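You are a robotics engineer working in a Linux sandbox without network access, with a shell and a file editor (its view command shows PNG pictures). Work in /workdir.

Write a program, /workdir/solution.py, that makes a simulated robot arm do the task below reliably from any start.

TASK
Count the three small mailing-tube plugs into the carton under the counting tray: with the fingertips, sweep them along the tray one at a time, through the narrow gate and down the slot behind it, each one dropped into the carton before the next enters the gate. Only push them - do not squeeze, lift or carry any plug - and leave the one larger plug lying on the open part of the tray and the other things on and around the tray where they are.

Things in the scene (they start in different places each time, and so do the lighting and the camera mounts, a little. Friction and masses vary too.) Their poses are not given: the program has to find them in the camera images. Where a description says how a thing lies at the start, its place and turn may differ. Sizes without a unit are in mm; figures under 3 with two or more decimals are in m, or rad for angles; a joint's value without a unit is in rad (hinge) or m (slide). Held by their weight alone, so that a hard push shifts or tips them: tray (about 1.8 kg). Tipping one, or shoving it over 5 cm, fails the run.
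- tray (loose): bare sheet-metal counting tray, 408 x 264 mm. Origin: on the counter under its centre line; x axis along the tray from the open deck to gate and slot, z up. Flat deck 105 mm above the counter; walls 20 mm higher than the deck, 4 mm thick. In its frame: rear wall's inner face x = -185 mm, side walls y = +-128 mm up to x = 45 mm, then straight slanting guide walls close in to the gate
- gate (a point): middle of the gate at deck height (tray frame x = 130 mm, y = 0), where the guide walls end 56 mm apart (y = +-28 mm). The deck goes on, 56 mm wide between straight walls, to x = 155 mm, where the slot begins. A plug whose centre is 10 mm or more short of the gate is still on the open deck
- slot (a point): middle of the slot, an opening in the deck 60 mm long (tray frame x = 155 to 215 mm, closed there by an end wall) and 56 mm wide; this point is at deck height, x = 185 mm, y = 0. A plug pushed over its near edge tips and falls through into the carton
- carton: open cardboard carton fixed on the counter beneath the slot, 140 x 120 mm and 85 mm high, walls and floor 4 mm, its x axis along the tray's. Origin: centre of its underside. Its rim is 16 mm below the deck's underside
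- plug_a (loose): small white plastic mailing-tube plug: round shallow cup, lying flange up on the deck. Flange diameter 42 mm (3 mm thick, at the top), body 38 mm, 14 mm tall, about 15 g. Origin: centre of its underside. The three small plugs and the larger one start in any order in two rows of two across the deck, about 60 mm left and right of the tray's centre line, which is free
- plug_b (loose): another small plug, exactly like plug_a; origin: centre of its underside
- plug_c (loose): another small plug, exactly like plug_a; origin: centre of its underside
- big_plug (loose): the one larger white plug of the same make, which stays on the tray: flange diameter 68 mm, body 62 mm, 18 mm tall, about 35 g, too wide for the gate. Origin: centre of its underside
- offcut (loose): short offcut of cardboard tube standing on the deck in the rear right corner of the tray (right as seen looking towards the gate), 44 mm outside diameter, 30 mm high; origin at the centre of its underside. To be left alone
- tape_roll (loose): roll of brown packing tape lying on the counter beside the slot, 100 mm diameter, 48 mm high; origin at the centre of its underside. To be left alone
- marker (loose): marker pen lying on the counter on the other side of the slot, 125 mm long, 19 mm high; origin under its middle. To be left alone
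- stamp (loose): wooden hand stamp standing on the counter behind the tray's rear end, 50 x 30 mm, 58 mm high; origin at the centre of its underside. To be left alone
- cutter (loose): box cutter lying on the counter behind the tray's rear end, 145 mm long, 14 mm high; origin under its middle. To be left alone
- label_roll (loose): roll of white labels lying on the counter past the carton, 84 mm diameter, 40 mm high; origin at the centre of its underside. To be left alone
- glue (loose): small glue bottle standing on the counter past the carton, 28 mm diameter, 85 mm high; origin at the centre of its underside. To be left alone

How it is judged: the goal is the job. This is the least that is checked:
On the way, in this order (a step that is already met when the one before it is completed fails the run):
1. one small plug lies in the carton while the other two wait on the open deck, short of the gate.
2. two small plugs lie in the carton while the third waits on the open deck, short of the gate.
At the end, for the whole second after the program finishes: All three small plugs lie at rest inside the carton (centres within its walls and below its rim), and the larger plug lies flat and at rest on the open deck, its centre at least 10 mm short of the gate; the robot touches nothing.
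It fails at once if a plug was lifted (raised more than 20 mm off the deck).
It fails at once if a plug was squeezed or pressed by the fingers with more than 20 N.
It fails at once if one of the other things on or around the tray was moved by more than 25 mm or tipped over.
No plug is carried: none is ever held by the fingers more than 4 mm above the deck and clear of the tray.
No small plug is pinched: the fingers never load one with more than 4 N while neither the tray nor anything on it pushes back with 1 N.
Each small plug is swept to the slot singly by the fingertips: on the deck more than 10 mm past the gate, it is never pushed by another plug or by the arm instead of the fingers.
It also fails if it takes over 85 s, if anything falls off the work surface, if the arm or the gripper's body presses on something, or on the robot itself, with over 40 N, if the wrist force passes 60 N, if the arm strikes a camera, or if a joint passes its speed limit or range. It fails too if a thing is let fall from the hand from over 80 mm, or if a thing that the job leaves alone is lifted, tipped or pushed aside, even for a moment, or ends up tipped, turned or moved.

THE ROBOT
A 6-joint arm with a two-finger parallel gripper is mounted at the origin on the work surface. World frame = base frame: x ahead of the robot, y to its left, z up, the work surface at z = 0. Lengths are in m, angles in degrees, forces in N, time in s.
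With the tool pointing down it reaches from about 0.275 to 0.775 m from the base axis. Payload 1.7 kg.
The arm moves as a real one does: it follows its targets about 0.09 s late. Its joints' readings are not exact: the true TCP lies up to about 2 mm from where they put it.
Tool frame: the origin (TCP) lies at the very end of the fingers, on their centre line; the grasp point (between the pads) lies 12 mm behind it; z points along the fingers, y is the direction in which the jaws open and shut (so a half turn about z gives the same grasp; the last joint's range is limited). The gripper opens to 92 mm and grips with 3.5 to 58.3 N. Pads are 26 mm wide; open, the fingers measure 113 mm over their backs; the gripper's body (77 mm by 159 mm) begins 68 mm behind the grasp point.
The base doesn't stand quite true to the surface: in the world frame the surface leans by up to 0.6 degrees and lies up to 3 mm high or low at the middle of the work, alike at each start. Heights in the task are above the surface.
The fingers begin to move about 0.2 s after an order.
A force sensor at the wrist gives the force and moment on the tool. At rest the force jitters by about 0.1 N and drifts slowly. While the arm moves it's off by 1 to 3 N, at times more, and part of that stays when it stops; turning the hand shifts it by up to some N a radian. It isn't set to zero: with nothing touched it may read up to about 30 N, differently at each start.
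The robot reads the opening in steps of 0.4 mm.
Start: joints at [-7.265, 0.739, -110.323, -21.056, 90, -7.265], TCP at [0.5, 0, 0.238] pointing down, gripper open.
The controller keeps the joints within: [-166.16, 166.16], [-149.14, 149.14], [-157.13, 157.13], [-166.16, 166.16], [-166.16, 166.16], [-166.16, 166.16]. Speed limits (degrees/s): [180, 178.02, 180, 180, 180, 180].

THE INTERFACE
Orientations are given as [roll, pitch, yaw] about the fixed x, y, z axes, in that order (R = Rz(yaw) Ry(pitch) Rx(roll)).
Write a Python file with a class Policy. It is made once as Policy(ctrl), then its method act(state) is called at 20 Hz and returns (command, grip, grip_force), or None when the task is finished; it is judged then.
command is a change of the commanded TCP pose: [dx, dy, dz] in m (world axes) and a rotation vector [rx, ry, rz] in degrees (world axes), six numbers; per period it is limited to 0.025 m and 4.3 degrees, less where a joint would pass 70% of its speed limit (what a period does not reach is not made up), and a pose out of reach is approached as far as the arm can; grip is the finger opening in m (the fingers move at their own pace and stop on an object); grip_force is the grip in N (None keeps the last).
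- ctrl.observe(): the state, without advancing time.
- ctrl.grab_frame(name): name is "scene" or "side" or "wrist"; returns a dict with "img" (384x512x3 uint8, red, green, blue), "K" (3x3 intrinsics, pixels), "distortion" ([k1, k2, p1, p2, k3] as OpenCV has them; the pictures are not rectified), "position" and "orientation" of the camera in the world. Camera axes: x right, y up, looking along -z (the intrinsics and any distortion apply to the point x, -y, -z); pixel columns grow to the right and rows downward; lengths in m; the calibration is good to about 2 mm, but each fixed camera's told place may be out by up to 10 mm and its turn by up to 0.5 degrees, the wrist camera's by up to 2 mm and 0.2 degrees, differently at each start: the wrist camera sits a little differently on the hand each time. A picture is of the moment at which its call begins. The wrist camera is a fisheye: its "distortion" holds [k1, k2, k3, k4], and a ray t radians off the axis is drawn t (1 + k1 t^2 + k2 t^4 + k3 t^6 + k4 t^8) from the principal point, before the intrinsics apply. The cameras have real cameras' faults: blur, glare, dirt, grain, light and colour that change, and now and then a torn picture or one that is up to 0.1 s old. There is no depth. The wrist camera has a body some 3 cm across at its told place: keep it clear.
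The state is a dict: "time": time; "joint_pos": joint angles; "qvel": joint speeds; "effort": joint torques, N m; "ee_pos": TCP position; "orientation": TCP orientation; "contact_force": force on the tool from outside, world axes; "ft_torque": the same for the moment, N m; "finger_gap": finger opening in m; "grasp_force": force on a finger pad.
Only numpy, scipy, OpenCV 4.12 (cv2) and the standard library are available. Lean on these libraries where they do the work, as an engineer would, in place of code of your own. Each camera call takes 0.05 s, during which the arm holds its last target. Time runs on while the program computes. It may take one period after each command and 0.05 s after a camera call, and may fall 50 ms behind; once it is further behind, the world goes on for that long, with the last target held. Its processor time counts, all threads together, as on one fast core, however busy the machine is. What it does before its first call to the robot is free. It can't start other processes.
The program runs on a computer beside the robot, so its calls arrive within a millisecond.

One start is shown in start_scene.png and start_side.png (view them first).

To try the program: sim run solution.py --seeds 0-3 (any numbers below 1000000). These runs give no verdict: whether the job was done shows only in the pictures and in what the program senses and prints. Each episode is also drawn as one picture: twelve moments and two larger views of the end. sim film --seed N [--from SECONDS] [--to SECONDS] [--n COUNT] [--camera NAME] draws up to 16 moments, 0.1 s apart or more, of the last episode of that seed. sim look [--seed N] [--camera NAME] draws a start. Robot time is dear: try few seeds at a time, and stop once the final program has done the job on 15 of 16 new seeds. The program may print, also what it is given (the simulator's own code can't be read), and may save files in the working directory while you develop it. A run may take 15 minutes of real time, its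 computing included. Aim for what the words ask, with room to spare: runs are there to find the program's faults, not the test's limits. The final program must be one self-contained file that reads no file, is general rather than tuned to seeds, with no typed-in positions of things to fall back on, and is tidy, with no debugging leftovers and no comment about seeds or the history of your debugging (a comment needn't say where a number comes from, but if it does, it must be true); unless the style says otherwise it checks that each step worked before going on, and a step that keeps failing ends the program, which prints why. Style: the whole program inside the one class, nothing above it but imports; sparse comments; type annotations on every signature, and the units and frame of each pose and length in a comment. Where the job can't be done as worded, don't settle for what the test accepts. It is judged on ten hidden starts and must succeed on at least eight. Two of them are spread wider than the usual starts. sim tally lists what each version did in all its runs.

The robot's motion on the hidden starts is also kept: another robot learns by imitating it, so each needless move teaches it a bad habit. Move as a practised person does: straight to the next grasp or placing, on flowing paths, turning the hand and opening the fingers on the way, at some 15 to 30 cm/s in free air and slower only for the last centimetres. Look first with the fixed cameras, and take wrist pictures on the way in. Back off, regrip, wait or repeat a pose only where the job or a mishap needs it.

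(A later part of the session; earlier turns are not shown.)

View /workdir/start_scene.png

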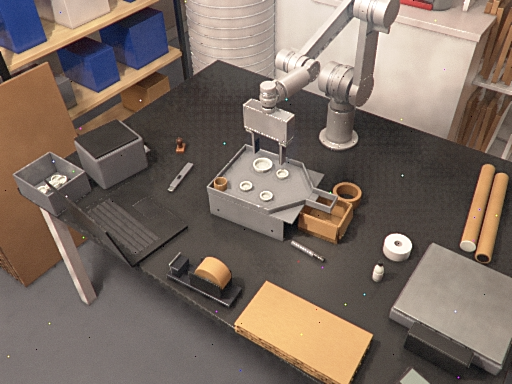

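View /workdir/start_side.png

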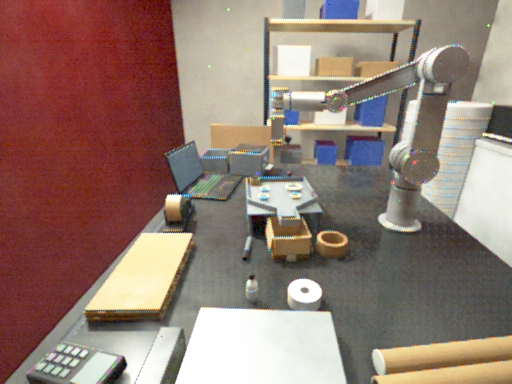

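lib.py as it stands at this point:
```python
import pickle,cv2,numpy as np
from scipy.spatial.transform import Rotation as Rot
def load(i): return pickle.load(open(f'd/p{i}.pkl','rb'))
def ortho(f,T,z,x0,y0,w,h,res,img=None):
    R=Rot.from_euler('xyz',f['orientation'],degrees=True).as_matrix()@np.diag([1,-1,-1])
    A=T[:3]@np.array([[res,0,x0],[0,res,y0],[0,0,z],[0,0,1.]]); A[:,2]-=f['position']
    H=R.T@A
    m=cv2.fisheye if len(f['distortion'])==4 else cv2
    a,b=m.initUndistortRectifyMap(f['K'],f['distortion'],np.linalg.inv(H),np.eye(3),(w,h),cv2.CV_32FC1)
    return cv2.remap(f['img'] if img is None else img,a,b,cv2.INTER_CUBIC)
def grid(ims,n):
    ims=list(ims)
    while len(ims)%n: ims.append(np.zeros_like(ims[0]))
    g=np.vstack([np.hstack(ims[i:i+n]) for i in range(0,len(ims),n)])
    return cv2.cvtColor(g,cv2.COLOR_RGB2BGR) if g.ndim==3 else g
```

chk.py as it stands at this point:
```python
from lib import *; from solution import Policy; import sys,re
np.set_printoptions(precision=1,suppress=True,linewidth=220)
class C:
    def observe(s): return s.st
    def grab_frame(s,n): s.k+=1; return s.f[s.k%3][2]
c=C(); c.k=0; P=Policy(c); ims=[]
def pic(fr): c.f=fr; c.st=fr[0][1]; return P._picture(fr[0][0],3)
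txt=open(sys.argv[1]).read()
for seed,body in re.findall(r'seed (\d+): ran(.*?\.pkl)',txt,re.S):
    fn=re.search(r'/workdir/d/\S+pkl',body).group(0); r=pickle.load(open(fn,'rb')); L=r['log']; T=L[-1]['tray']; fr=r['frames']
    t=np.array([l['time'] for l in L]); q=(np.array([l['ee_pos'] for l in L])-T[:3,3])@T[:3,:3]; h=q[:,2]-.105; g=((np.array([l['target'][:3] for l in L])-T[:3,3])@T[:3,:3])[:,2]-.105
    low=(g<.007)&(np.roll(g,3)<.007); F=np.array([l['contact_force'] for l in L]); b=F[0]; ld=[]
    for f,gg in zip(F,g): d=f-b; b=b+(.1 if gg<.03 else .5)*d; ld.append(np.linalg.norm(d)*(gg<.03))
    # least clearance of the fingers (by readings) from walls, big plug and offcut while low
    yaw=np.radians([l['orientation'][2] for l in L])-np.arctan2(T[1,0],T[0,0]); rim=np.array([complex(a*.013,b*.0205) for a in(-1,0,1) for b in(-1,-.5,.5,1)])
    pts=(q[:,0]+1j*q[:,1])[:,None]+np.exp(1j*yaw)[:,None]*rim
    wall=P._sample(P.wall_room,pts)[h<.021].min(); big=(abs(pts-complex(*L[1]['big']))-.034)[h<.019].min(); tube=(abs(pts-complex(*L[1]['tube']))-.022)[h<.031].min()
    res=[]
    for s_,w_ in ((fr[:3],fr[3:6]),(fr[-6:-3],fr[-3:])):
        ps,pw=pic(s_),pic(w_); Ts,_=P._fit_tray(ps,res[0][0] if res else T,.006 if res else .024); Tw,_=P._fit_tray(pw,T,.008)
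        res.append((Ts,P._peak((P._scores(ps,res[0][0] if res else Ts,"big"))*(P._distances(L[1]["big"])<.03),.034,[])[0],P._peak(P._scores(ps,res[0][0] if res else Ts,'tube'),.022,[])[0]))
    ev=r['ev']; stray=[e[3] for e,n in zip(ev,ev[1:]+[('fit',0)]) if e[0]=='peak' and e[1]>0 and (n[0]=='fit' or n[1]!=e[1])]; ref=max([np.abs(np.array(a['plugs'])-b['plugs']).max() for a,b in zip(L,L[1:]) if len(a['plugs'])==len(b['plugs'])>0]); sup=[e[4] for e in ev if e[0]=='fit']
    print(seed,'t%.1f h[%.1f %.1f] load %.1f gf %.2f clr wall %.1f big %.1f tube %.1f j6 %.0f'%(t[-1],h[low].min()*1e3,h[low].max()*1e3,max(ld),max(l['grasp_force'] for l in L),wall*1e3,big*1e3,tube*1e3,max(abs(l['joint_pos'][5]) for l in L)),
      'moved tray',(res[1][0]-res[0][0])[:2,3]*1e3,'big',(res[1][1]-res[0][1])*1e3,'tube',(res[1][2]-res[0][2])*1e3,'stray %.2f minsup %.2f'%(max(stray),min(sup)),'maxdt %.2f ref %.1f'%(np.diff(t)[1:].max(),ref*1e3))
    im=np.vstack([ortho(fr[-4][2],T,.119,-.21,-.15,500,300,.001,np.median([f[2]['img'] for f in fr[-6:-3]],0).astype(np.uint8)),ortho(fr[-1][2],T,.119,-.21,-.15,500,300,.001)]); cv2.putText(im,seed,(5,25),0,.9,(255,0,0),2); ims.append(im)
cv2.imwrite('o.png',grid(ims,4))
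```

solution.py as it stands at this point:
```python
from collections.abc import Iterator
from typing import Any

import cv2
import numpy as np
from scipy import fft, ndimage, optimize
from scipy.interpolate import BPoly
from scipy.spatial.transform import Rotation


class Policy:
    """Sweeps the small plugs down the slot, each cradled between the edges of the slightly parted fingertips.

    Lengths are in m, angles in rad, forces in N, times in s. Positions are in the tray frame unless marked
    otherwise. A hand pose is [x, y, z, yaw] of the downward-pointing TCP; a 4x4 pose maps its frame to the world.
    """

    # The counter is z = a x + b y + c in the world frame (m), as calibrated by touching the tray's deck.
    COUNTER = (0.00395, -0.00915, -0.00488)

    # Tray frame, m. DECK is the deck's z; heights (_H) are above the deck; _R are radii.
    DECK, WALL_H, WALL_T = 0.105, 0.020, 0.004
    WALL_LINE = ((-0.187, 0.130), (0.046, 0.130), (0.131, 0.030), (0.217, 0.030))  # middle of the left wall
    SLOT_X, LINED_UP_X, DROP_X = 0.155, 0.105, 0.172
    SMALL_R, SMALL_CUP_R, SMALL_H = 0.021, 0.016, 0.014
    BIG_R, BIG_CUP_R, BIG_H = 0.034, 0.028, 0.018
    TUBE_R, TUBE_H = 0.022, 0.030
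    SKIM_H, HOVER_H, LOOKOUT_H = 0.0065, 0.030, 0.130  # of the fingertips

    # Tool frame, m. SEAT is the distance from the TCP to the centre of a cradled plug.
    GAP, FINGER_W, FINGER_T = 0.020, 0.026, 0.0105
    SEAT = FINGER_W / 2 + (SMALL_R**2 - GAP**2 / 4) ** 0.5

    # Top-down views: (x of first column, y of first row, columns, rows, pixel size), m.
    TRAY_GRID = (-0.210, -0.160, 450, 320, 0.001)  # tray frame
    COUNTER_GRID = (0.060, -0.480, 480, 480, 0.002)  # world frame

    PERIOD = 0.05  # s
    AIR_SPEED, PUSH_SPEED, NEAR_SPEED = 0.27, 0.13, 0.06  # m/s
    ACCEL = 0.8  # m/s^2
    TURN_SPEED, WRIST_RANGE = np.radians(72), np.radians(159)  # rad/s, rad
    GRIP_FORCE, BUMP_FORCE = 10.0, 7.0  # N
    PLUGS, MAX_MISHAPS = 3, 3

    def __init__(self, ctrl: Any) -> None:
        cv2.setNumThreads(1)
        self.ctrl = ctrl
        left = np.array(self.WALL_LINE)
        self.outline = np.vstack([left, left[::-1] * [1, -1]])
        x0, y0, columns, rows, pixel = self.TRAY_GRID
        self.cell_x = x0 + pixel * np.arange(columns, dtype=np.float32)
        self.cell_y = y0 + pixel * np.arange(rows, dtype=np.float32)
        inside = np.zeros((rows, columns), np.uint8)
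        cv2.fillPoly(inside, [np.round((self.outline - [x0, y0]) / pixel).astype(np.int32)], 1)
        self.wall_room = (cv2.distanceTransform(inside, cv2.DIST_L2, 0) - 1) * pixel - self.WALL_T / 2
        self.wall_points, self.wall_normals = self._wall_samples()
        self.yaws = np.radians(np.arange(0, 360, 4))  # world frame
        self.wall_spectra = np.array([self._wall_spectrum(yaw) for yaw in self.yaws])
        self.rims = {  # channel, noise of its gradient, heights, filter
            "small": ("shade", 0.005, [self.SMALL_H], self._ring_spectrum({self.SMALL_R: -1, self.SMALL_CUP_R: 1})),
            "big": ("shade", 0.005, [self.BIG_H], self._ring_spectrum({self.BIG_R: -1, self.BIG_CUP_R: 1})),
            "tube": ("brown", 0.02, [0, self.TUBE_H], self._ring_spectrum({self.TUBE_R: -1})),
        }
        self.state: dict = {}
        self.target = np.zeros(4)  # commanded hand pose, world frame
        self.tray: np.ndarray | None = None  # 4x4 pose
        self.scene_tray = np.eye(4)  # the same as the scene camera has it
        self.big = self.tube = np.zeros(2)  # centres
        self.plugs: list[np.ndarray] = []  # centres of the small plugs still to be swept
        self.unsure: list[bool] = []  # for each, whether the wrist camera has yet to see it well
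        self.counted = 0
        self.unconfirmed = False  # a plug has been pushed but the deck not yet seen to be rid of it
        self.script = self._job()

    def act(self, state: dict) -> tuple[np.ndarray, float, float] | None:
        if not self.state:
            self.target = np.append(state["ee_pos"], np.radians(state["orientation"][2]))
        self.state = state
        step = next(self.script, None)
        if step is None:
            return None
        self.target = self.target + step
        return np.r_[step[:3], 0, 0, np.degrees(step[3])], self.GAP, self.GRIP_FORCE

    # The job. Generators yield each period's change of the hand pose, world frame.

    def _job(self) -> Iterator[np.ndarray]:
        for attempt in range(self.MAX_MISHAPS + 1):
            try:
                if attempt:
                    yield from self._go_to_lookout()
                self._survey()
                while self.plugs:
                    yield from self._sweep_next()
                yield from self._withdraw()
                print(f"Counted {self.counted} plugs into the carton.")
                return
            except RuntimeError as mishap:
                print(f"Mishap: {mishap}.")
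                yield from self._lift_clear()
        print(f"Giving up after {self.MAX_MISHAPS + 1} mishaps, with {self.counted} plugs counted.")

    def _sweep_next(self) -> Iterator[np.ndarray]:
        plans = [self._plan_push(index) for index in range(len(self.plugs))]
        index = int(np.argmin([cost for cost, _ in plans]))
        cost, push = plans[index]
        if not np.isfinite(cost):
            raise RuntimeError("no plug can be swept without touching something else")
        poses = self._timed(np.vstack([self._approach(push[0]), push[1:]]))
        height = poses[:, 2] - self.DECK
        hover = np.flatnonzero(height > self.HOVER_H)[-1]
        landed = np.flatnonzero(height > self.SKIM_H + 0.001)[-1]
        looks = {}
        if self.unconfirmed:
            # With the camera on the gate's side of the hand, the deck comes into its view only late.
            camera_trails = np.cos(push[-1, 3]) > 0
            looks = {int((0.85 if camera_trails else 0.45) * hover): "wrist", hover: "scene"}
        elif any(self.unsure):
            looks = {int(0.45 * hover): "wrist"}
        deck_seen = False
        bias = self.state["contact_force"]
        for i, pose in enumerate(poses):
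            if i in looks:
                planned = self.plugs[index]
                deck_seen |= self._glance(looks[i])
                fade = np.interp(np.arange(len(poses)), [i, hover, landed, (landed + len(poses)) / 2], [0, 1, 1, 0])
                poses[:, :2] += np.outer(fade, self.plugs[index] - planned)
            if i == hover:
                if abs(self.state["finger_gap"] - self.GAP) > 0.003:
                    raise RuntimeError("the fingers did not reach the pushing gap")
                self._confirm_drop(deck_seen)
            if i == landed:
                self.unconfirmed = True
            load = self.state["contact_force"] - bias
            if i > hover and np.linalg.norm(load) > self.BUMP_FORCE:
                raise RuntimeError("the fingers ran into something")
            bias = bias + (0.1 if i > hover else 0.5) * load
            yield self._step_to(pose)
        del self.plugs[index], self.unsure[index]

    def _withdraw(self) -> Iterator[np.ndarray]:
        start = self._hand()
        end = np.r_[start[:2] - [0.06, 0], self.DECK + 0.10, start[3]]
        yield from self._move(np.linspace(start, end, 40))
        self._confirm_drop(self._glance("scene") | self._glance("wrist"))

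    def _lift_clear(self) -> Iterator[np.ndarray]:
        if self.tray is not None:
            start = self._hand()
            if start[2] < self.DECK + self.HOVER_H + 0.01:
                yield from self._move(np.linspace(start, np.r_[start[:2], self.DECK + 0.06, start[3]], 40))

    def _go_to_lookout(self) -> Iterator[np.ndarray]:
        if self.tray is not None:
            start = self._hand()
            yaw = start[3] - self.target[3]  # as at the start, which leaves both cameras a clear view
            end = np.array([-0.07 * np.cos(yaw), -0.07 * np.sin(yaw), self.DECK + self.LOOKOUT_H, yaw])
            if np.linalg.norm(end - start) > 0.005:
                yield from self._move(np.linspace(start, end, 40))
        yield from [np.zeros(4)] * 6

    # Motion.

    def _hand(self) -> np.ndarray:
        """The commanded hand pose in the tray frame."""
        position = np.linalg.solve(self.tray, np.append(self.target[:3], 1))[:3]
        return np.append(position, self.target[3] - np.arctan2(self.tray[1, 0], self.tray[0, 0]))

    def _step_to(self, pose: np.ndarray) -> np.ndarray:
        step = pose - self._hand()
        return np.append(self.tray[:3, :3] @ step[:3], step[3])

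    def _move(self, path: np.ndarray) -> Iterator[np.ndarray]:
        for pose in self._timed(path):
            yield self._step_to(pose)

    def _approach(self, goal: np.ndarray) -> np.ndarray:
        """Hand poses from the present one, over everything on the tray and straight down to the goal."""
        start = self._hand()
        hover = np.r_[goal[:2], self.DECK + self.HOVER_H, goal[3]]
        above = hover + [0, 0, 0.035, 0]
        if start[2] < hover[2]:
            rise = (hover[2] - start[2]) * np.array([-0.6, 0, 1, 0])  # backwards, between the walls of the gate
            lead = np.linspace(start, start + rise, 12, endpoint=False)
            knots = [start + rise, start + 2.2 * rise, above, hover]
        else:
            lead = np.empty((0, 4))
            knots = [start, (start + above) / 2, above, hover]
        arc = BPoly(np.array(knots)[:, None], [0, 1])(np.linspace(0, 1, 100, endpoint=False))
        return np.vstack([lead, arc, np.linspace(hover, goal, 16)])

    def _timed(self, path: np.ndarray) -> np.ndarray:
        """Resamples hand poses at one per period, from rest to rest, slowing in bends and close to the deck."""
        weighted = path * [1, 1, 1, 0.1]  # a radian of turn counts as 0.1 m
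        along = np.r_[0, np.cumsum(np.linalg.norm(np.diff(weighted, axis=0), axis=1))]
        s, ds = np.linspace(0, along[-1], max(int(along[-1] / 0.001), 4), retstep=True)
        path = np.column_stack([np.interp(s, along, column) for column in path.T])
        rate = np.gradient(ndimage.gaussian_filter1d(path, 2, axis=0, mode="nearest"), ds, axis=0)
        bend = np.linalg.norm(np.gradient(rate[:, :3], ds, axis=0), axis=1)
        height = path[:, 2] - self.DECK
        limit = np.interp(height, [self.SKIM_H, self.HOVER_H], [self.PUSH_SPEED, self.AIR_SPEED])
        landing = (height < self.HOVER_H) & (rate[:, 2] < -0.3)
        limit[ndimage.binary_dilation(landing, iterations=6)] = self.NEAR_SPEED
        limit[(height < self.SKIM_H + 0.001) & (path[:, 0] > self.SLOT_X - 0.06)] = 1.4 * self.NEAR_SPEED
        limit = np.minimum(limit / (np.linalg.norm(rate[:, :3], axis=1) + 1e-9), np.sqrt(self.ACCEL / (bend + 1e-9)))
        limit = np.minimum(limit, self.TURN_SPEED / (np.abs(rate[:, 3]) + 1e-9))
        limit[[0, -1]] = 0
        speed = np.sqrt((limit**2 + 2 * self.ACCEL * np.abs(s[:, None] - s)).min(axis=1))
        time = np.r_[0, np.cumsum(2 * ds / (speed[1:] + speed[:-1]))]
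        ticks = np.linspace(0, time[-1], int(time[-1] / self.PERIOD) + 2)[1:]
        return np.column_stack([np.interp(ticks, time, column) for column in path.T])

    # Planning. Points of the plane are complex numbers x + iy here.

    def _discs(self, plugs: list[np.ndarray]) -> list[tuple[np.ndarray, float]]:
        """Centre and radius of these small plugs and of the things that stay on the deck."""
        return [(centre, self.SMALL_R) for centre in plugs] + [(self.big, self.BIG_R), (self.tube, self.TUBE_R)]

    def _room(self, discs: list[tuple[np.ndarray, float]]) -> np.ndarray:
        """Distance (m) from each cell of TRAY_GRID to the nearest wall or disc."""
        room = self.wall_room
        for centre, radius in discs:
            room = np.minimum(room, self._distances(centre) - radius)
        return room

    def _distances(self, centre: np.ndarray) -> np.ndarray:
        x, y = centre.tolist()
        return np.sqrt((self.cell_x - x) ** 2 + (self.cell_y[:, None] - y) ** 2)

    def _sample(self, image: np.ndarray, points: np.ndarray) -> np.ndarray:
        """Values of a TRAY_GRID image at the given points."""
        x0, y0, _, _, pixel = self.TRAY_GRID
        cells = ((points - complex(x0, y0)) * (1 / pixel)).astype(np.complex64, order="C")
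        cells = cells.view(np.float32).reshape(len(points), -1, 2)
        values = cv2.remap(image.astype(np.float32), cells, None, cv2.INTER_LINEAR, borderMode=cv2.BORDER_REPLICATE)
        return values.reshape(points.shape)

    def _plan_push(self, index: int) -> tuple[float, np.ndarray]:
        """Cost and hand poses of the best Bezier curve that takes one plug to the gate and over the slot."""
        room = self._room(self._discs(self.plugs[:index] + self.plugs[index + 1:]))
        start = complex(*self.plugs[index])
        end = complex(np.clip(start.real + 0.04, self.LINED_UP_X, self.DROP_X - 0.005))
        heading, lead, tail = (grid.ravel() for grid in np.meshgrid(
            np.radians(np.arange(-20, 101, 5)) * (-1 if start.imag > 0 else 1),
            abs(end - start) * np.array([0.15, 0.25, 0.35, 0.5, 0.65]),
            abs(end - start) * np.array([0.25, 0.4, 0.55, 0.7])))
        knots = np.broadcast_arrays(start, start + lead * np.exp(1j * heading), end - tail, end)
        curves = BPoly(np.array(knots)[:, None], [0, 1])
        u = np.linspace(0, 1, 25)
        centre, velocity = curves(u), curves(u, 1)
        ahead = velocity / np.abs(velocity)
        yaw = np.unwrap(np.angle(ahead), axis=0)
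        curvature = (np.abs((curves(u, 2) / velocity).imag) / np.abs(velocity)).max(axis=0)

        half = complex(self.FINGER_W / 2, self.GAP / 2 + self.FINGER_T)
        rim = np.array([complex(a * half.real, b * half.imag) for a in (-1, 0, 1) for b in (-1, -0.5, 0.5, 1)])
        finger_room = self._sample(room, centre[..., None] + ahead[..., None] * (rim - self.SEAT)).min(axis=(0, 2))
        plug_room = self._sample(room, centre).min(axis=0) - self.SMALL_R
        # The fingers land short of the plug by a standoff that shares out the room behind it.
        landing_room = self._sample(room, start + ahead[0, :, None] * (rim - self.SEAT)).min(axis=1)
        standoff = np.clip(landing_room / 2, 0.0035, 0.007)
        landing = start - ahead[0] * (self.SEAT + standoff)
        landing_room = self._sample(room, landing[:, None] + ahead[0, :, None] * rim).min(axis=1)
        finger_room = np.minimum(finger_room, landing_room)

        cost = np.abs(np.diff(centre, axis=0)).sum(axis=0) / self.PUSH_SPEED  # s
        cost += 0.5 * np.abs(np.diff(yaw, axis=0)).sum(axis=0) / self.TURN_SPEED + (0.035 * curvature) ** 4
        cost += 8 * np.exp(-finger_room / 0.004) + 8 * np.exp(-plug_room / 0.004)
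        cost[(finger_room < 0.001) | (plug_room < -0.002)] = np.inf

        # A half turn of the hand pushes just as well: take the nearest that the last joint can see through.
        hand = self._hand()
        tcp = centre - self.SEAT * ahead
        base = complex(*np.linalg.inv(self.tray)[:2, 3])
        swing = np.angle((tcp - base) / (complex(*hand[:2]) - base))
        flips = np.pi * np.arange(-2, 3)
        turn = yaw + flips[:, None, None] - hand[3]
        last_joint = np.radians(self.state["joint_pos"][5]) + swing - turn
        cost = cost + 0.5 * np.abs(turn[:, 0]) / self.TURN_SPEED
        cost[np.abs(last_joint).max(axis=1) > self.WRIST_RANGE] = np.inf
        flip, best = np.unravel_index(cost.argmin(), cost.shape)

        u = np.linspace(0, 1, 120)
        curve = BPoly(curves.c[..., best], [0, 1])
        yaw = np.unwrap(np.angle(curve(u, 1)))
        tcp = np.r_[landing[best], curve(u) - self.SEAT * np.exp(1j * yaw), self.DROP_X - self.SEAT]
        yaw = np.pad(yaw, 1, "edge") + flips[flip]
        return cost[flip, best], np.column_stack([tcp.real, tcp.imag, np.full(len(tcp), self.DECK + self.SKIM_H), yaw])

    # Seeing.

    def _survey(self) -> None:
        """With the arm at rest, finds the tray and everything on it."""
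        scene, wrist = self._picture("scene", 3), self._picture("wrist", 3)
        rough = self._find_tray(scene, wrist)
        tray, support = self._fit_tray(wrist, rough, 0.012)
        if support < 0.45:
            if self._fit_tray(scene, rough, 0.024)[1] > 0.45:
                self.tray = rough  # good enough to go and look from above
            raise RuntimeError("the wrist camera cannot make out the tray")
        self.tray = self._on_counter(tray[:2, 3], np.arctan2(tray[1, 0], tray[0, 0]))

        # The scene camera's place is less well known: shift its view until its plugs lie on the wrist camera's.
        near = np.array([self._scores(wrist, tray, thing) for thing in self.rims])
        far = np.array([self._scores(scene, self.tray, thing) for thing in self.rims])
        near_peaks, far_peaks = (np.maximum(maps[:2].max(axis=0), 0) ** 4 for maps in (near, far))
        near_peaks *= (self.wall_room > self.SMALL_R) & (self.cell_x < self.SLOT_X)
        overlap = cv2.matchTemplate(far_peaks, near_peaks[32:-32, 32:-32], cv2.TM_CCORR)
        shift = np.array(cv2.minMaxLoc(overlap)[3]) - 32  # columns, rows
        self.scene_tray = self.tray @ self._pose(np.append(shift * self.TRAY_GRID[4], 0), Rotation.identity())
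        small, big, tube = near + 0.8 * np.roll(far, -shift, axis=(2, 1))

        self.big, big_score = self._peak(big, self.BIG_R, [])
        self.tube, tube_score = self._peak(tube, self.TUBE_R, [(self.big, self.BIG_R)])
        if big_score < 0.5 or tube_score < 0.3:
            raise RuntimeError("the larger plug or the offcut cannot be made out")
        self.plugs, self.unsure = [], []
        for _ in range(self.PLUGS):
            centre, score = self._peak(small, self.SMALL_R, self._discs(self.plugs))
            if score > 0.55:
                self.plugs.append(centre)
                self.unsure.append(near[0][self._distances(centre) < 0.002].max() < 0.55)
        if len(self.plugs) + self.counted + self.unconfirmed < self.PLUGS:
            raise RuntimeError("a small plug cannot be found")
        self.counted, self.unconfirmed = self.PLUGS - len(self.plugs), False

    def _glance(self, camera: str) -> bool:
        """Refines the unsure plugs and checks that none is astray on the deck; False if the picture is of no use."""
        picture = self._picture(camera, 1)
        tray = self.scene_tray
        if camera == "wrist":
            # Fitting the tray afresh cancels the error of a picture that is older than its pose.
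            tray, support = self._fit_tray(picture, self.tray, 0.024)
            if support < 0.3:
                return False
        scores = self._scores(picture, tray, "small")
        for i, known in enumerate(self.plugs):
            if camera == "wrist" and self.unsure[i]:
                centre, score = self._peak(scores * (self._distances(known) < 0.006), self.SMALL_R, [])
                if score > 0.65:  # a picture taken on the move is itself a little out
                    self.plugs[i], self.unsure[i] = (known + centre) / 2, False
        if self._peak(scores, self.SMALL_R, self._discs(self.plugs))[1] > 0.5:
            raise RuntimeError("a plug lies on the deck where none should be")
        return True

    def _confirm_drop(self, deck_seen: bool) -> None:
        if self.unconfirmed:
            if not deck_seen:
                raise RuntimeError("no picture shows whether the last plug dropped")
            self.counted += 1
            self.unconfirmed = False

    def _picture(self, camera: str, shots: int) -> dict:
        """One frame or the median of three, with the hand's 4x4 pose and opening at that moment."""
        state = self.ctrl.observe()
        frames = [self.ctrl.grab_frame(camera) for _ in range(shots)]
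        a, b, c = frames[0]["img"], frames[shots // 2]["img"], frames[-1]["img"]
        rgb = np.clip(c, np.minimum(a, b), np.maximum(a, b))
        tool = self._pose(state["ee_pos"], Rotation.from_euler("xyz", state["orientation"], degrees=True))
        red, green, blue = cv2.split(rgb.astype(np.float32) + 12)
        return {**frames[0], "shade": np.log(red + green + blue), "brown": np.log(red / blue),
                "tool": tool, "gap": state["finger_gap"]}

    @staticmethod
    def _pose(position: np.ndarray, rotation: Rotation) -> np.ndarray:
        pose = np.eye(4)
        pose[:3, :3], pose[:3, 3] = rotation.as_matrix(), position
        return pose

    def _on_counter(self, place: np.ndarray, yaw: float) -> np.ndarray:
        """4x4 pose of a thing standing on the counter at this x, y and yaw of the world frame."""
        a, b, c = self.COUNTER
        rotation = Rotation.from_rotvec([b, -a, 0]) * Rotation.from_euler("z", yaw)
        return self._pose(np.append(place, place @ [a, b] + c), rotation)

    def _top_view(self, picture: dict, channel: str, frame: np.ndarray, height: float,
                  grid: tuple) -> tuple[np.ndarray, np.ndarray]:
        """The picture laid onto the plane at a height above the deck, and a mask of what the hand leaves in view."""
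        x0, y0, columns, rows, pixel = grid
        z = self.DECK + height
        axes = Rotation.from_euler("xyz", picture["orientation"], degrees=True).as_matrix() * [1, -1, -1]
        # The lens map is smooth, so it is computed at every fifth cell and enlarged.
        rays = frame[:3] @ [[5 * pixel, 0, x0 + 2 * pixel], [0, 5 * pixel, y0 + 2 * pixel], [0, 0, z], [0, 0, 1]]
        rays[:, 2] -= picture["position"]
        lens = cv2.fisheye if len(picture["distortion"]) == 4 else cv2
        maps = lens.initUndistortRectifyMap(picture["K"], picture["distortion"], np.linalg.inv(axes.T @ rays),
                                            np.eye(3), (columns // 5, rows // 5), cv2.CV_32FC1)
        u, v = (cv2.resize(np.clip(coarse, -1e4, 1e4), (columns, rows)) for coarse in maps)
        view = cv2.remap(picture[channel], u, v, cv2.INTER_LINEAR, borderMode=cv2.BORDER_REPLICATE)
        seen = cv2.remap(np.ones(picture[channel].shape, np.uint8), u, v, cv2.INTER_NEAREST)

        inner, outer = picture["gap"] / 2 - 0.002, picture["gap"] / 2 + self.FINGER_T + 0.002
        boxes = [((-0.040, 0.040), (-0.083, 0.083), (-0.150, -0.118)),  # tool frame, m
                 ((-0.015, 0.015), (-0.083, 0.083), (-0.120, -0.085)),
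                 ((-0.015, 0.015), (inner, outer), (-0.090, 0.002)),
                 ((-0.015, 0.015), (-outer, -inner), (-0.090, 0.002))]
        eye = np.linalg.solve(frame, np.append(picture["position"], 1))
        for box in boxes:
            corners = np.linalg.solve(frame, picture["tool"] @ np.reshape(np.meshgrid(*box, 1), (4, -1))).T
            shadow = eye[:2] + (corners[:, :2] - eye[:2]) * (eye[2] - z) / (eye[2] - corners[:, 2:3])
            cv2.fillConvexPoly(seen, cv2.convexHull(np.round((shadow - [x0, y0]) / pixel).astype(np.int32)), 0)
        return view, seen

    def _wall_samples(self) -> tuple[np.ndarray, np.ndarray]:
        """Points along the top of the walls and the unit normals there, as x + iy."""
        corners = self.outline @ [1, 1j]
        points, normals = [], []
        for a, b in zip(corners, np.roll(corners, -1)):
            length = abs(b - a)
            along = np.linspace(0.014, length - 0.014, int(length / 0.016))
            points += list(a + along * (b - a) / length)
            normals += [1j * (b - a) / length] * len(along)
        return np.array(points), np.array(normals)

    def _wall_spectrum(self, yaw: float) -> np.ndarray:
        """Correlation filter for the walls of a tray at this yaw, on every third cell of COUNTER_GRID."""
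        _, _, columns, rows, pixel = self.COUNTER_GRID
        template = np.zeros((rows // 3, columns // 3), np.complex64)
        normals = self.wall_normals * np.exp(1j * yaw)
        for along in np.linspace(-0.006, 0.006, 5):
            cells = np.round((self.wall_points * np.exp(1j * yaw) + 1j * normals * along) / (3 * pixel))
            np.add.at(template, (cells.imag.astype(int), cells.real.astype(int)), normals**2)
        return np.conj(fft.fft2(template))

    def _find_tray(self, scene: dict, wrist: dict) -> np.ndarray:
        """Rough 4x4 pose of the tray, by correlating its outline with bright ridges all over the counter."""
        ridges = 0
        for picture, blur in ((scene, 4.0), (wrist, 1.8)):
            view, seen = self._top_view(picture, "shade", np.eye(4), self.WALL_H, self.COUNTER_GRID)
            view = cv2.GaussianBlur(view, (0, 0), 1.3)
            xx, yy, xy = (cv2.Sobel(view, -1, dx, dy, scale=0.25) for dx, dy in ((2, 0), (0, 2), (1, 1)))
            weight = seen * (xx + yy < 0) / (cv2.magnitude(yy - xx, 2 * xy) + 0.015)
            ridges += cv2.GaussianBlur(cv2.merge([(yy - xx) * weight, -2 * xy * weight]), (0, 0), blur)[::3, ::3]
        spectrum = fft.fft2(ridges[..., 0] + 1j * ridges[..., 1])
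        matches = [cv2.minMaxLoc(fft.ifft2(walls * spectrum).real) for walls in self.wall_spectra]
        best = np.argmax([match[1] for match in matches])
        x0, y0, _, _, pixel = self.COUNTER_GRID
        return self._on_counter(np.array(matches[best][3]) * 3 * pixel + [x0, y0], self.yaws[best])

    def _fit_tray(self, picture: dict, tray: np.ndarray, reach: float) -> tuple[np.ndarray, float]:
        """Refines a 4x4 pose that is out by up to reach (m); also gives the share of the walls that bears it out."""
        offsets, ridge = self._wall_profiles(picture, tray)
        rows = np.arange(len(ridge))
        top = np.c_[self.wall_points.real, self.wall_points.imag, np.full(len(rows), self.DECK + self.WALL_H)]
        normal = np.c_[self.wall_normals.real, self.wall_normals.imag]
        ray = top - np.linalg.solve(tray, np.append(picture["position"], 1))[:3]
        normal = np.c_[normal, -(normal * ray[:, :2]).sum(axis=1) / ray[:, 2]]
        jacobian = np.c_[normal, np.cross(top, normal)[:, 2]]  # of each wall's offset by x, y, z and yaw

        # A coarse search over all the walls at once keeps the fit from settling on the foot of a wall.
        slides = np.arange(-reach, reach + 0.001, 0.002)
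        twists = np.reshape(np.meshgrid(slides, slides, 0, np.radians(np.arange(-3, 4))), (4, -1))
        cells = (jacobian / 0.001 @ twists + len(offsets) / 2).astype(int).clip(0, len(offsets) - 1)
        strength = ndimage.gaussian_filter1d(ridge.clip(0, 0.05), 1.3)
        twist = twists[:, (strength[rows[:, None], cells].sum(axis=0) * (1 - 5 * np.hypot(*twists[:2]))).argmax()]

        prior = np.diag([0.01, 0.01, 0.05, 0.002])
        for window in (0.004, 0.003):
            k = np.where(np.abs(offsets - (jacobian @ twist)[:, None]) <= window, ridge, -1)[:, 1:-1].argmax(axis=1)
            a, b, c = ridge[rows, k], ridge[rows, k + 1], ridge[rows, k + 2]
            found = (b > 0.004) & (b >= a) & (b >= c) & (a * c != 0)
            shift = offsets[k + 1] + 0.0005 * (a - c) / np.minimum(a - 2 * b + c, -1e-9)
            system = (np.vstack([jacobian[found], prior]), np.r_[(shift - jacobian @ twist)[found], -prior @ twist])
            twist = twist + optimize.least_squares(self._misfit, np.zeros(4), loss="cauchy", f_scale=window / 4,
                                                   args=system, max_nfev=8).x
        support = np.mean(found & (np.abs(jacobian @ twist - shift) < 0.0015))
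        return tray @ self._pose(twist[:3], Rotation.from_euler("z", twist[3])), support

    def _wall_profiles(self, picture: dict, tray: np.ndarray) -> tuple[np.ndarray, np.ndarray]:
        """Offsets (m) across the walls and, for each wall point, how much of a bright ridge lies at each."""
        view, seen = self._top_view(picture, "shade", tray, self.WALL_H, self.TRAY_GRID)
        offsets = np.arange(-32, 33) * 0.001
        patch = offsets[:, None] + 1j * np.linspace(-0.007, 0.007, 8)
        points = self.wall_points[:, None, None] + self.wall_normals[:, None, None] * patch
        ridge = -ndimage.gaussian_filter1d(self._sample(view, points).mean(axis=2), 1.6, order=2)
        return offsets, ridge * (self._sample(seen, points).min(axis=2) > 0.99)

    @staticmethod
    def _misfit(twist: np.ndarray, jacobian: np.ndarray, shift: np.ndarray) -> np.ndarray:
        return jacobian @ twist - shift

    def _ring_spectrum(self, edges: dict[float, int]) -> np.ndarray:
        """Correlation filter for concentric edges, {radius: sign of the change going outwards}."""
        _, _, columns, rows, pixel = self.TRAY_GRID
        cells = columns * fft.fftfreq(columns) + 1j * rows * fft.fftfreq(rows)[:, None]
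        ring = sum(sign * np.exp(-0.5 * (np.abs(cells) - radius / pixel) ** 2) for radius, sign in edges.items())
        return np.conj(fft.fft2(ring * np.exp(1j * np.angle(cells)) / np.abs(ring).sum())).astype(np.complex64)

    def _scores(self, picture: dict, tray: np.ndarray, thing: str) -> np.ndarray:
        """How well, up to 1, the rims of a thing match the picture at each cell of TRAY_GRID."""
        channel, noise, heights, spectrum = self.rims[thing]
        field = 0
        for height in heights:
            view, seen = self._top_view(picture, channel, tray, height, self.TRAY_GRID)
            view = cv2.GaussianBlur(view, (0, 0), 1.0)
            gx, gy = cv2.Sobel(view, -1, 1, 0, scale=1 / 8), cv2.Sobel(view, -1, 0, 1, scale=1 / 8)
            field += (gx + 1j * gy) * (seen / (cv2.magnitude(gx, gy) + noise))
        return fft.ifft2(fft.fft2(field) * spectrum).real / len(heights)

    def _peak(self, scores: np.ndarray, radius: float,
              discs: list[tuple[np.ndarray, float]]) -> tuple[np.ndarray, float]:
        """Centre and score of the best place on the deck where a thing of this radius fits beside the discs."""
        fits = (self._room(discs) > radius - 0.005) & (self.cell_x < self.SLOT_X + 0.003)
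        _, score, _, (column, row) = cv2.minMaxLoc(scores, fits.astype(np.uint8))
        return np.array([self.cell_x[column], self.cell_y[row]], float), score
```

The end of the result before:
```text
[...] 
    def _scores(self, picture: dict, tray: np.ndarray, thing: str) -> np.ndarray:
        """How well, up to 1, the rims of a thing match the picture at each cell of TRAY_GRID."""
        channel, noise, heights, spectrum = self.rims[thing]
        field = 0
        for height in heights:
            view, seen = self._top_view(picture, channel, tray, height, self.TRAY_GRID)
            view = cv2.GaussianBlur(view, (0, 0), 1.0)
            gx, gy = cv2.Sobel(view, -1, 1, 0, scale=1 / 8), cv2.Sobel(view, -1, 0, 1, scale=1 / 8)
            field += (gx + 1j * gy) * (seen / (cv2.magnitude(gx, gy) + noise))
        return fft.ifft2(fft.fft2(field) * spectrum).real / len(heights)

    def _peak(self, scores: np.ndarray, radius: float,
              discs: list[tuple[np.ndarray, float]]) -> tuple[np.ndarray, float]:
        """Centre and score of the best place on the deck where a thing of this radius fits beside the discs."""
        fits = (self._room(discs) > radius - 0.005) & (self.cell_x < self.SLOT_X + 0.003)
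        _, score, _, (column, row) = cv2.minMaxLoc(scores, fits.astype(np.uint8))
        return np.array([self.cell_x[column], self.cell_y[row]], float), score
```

```bash
cd /workdir; python3 - <<'E'
s=open('solution.py').read()
def rep(a,b):
    global s
    assert s.count(a)==1,(a,s.count(a)); s=s.replace(a,b)
rep('''                yield from self._withdraw()
''','''                if self.unconfirmed:
                    yield from self._withdraw()
''')
open('solution.py','w').write(s)
E
cat solution.py wrap.txt > dev.py; sim run dev.py --seeds 100-107 > b2.log; grep -v -e drawn -e printed -e pkl b2.log; python3 chk.py b2.log
```

View /workdir/o.png

```text
seed 100: ran (15.78 s, 0.13 s of it while the program computed)
  peaks (forces smoothed over 0.04 s; joint_speed as a share of its limit): {'wrist_N': 1.49, 'joint_speed': 0.53}
    Counted 3 plugs into the carton.
seed 101: ran (15.67 s, 0.07 s of it while the program computed)
  peaks (forces smoothed over 0.04 s; joint_speed as a share of its limit): {'wrist_N': 1.52, 'joint_speed': 0.43}
    Counted 3 plugs into the carton.
seed 102: ran (14.57 s, 0.12 s of it while the program computed)
  peaks (forces smoothed over 0.04 s; joint_speed as a share of its limit): {'wrist_N': 1.52, 'joint_speed': 0.43}
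    Counted 3 plugs into the carton.
seed 103: ran (15.81 s, 0.11 s of it while the program computed)
  peaks (forces smoothed over 0.04 s; joint_speed as a share of its limit): {'wrist_N': 1.48, 'joint_speed': 0.42}
    Counted 3 plugs into the carton.
seed 104: ran (14.42 s, 0.12 s of it while the program computed)
  peaks (forces smoothed over 0.04 s; joint_speed as a share of its limit): {'wrist_N': 1.49, 'joint_speed': 0.51}
    Counted 3 plugs into the carton.
seed 105: ran (14.42 s, 0.12 s of it while the program computed)
  peaks (forces smoothed over 0.04 s; joint_speed as a share of its limit): {'wrist_N': 1.5, 'joint_speed': 0.52}
    Counted 3 plugs into the carton.
seed 106: ran (14.37 s, 0.07 s of it while the program computed)
  peaks (forces smoothed over 0.04 s; joint_speed as a share of its limit): {'wrist_N': 1.5, 'joint_speed': 0.51}
    Counted 3 plugs into the carton.
seed 107: ran (14.65 s, 0.1 s of it while the program computed)
  peaks (forces smoothed over 0.04 s; joint_speed as a share of its limit): {'wrist_N': 1.5, 'joint_speed': 0.44}
    Counted 3 plugs into the carton.
8 run
100 t14.1 h[2.6 8.0] load 1.8 gf 0.04 clr wall 5.8 big 15.3 tube 11.2 j6 157 moved tray [ 0.1 -0.2] big [0. 0.] tube [-1.  0.] stray 0.37 minsup 0.49 maxdt 0.10 ref 1.0
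101 t14.0 h[2.2 8.0] load 1.6 gf 0.05 clr wall 4.8 big 11.8 tube 7.0 j6 121 moved tray [-0.5 -0.2] big [0. 0.] tube [0. 0.] stray 0.29 minsup 0.45 maxdt 0.10 ref 0.0
102 t12.9 h[3.6 9.9] load 1.5 gf 0.11 clr wall 5.9 big 12.3 tube 10.5 j6 130 moved tray [-1.4 -1.4] big [0. 1.] tube [0. 0.] stray 0.27 minsup 0.47 maxdt 0.10 ref 0.5
103 t14.1 h[2.7 7.9] load 1.6 gf 0.05 clr wall 5.3 big 12.9 tube 9.7 j6 113 moved tray [-0.1  0.2] big [-1. -1.] tube [ 2. -2.] stray 0.30 minsup 0.49 maxdt 0.10 ref 0.0
104 t12.7 h[2.7 9.2] load 1.5 gf 0.15 clr wall 5.8 big 9.5 tube 87.8 j6 131 moved tray [0.5 0.6] big [0. 0.] tube [0. 0.] stray 0.31 minsup 0.49 maxdt 0.10 ref 0.0
105 t12.7 h[3.0 8.9] load 1.7 gf 0.08 clr wall 5.9 big 12.3 tube 87.5 j6 133 moved tray [0.6 0.7] big [0. 0.] tube [-1.  1.] stray 0.31 minsup 0.48 maxdt 0.10 ref 0.0
106 t12.7 h[2.7 8.2] load 1.7 gf 0.03 clr wall 5.3 big 6.8 tube 88.5 j6 142 moved tray [-0.6 -0.4] big [ 0. -1.] tube [ 0. 13.] stray 0.34 minsup 0.44 maxdt 0.10 ref 0.0
107 t12.9 h[2.3 8.3] load 1.8 gf 0.03 clr wall 5.1 big 17.4 tube 3.8 j6 136 moved tray [0.2 0.4] big [0. 0.] tube [1. 0.] stray 0.34 minsup 0.42 maxdt 0.10 ref 0.0
```

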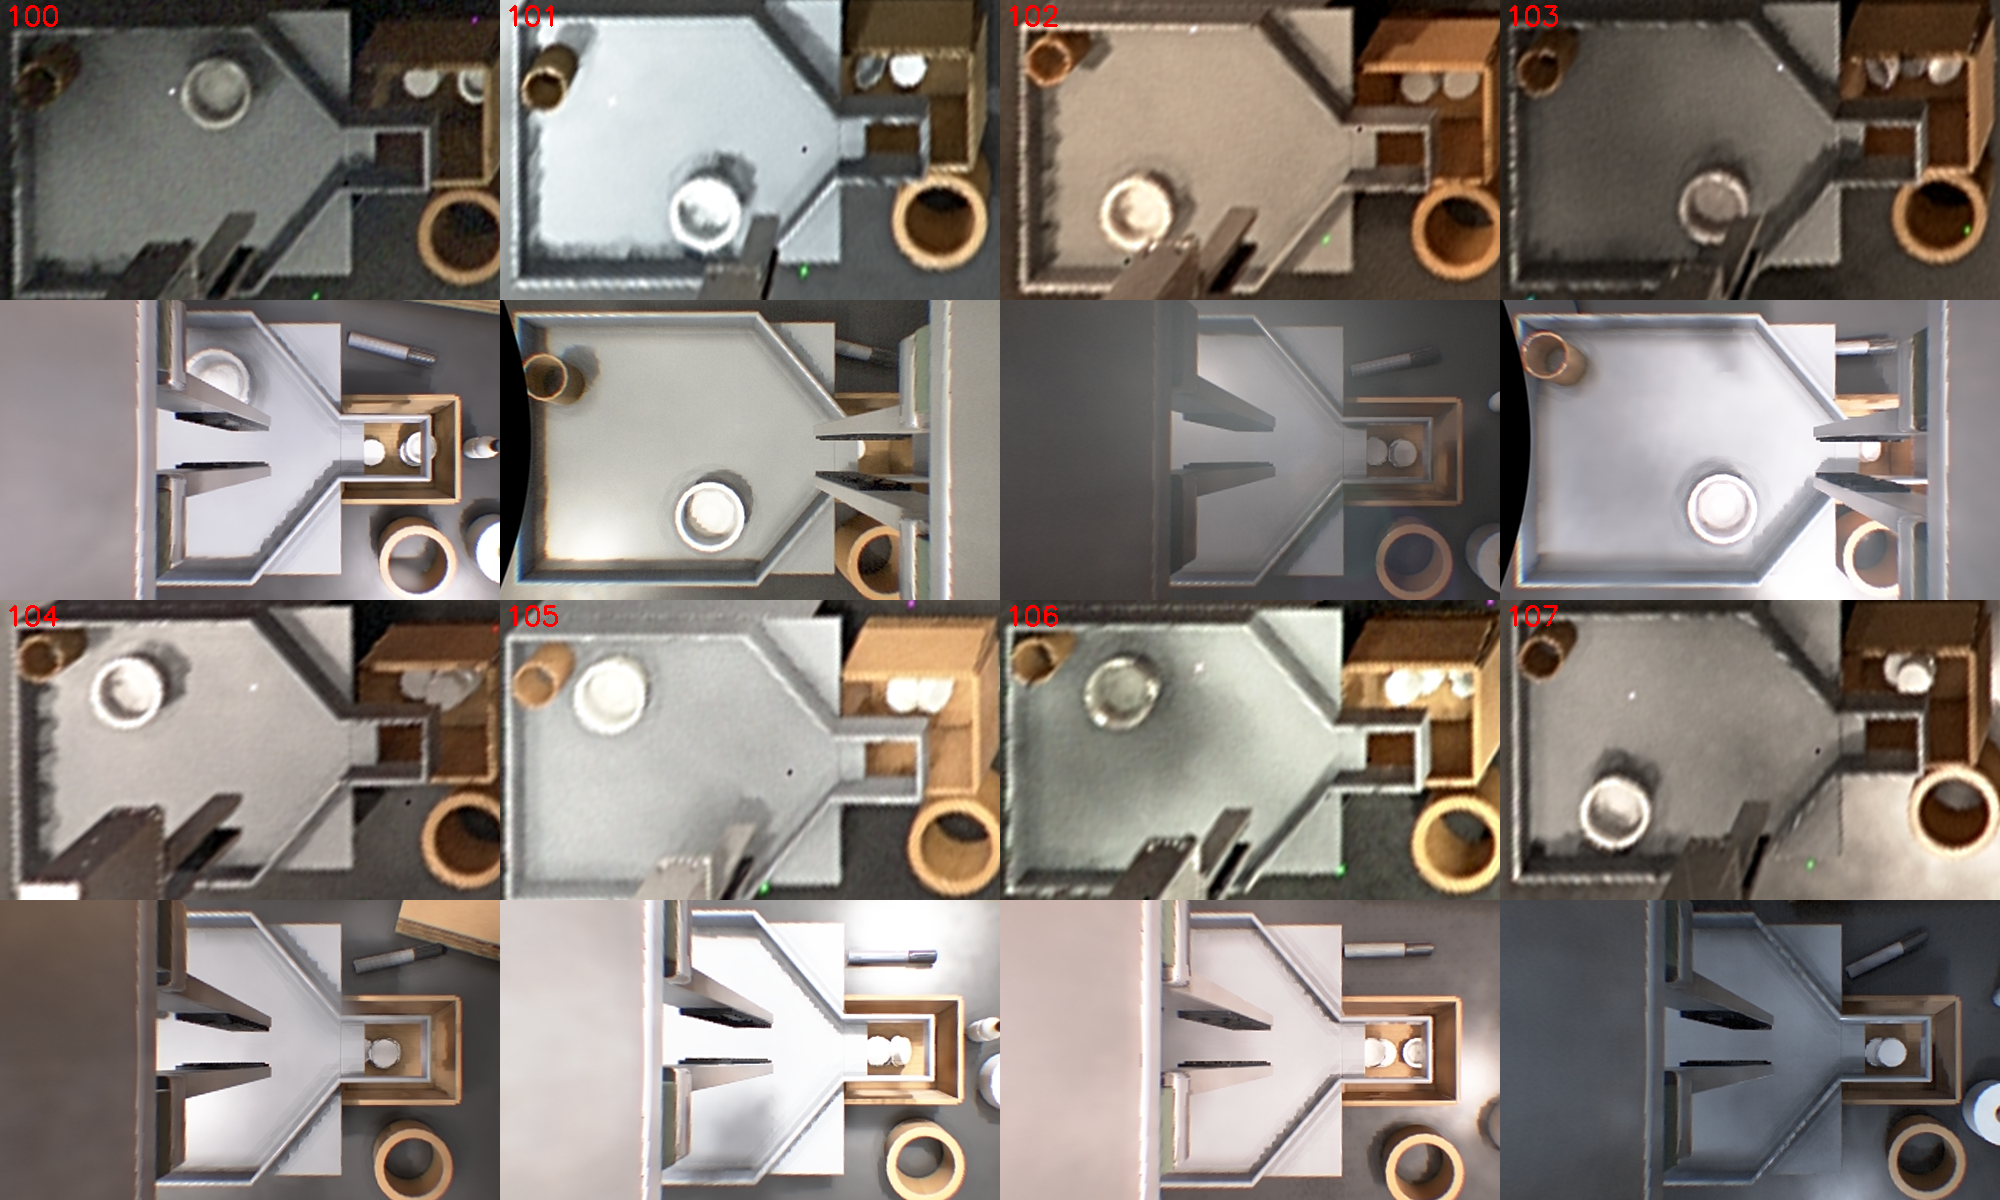

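```bash
cd /workdir; cat > t9.py <<'E'
from lib import *; from solution import Policy; import re
class C:
    def observe(s): return s.st
    def grab_frame(s,n): s.k+=1; return s.f[n][s.k%len(s.f[n])]
class Q(Policy):
    def _fit_tray(s,*a,**k):
        r=super()._fit_tray(*a,**k); s.T=r[0]; return r
c=C(); c.k=0; P=Q(c); ims=[]; S=[load(i) for i in range(16)]
for fn in re.findall(r'/workdir/d/\S+pkl',open('b2.log').read()):
    r=pickle.load(open(fn,'rb')); fr=r['frames']; S.append(dict(s=fr[0][1],scene=[f[2] for f in fr[:3]],wrist=[f[2] for f in fr[3:6]]))
for p in S:
    c.st=p['s']; c.f=p; P._survey()
    im=ortho(p['wrist'][0],P.T,.135,P.tube[0]-.04,P.tube[1]-.04,240,240,.001/3); cv2.circle(im,(120,120),66,(0,0,255)); ims.append(im)
cv2.imwrite('o.png',grid(ims,6))
L=r['log']; T=L[-1]['tray']; print(L[1]['plugs'],L[1]['tube'])
rim=np.array([complex(a*.013,b*.0205) for a in(-1,0,1) for b in(-1,-.5,.5,1)])
for l in L:
    q=(l['ee_pos']-T[:3,3])@T[:3,:3]; yaw=np.radians(l['orientation'][2])-np.arctan2(T[1,0],T[0,0]); d=abs(q[0]+1j*q[1]+np.exp(1j*yaw)*rim-complex(*L[1]['tube'])).min()-.022
    if d<.009: print(l['time'],(q*1e3).round(1),np.degrees(yaw).round(),round(d*1e3,1))
E
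python3 t9.py
```

View /workdir/o.png

```text
[array([ 1.49011612e-08, -6.69999942e-02]), array([-0.09299999, -0.06999999]), array([0.00400002, 0.05700001])] [-0.15799999 -0.097     ]
9.05 [-124.8  -57.2  138.9] -20.0 6.6
9.1 [-125.4  -57.6  137.5] -20.0 6.0
9.15 [-125.8  -58.8  136.8] -20.0 4.7
9.2 [-126.   -59.7  135.4] -20.0 3.8
9.25 [-126.   -59.8  132.6] -20.0 3.8
9.3 [-125.8  -59.3  128.9] -20.0 4.2
9.35 [-125.7  -58.8  125. ] -20.0 4.8
9.4 [-125.6  -58.5  121.4] -20.0 5.1
9.45 [-125.5  -58.4  118.1] -20.0 5.2
9.5 [-125.5  -58.4  115. ] -20.0 5.3
9.55 [-125.4  -58.3  112.3] -20.0 5.4
9.6 [-125.   -58.1  110.2] -19.0 5.7
9.65 [-123.4  -59.4  109.6] -18.0 5.2
9.7 [-120.9  -62.1  110.2] -15.0 4.7
9.75 [-117.6  -65.3  110.8] -12.0 5.5
9.8 [-113.9  -68.3  111.2] -8.0 8.1
```

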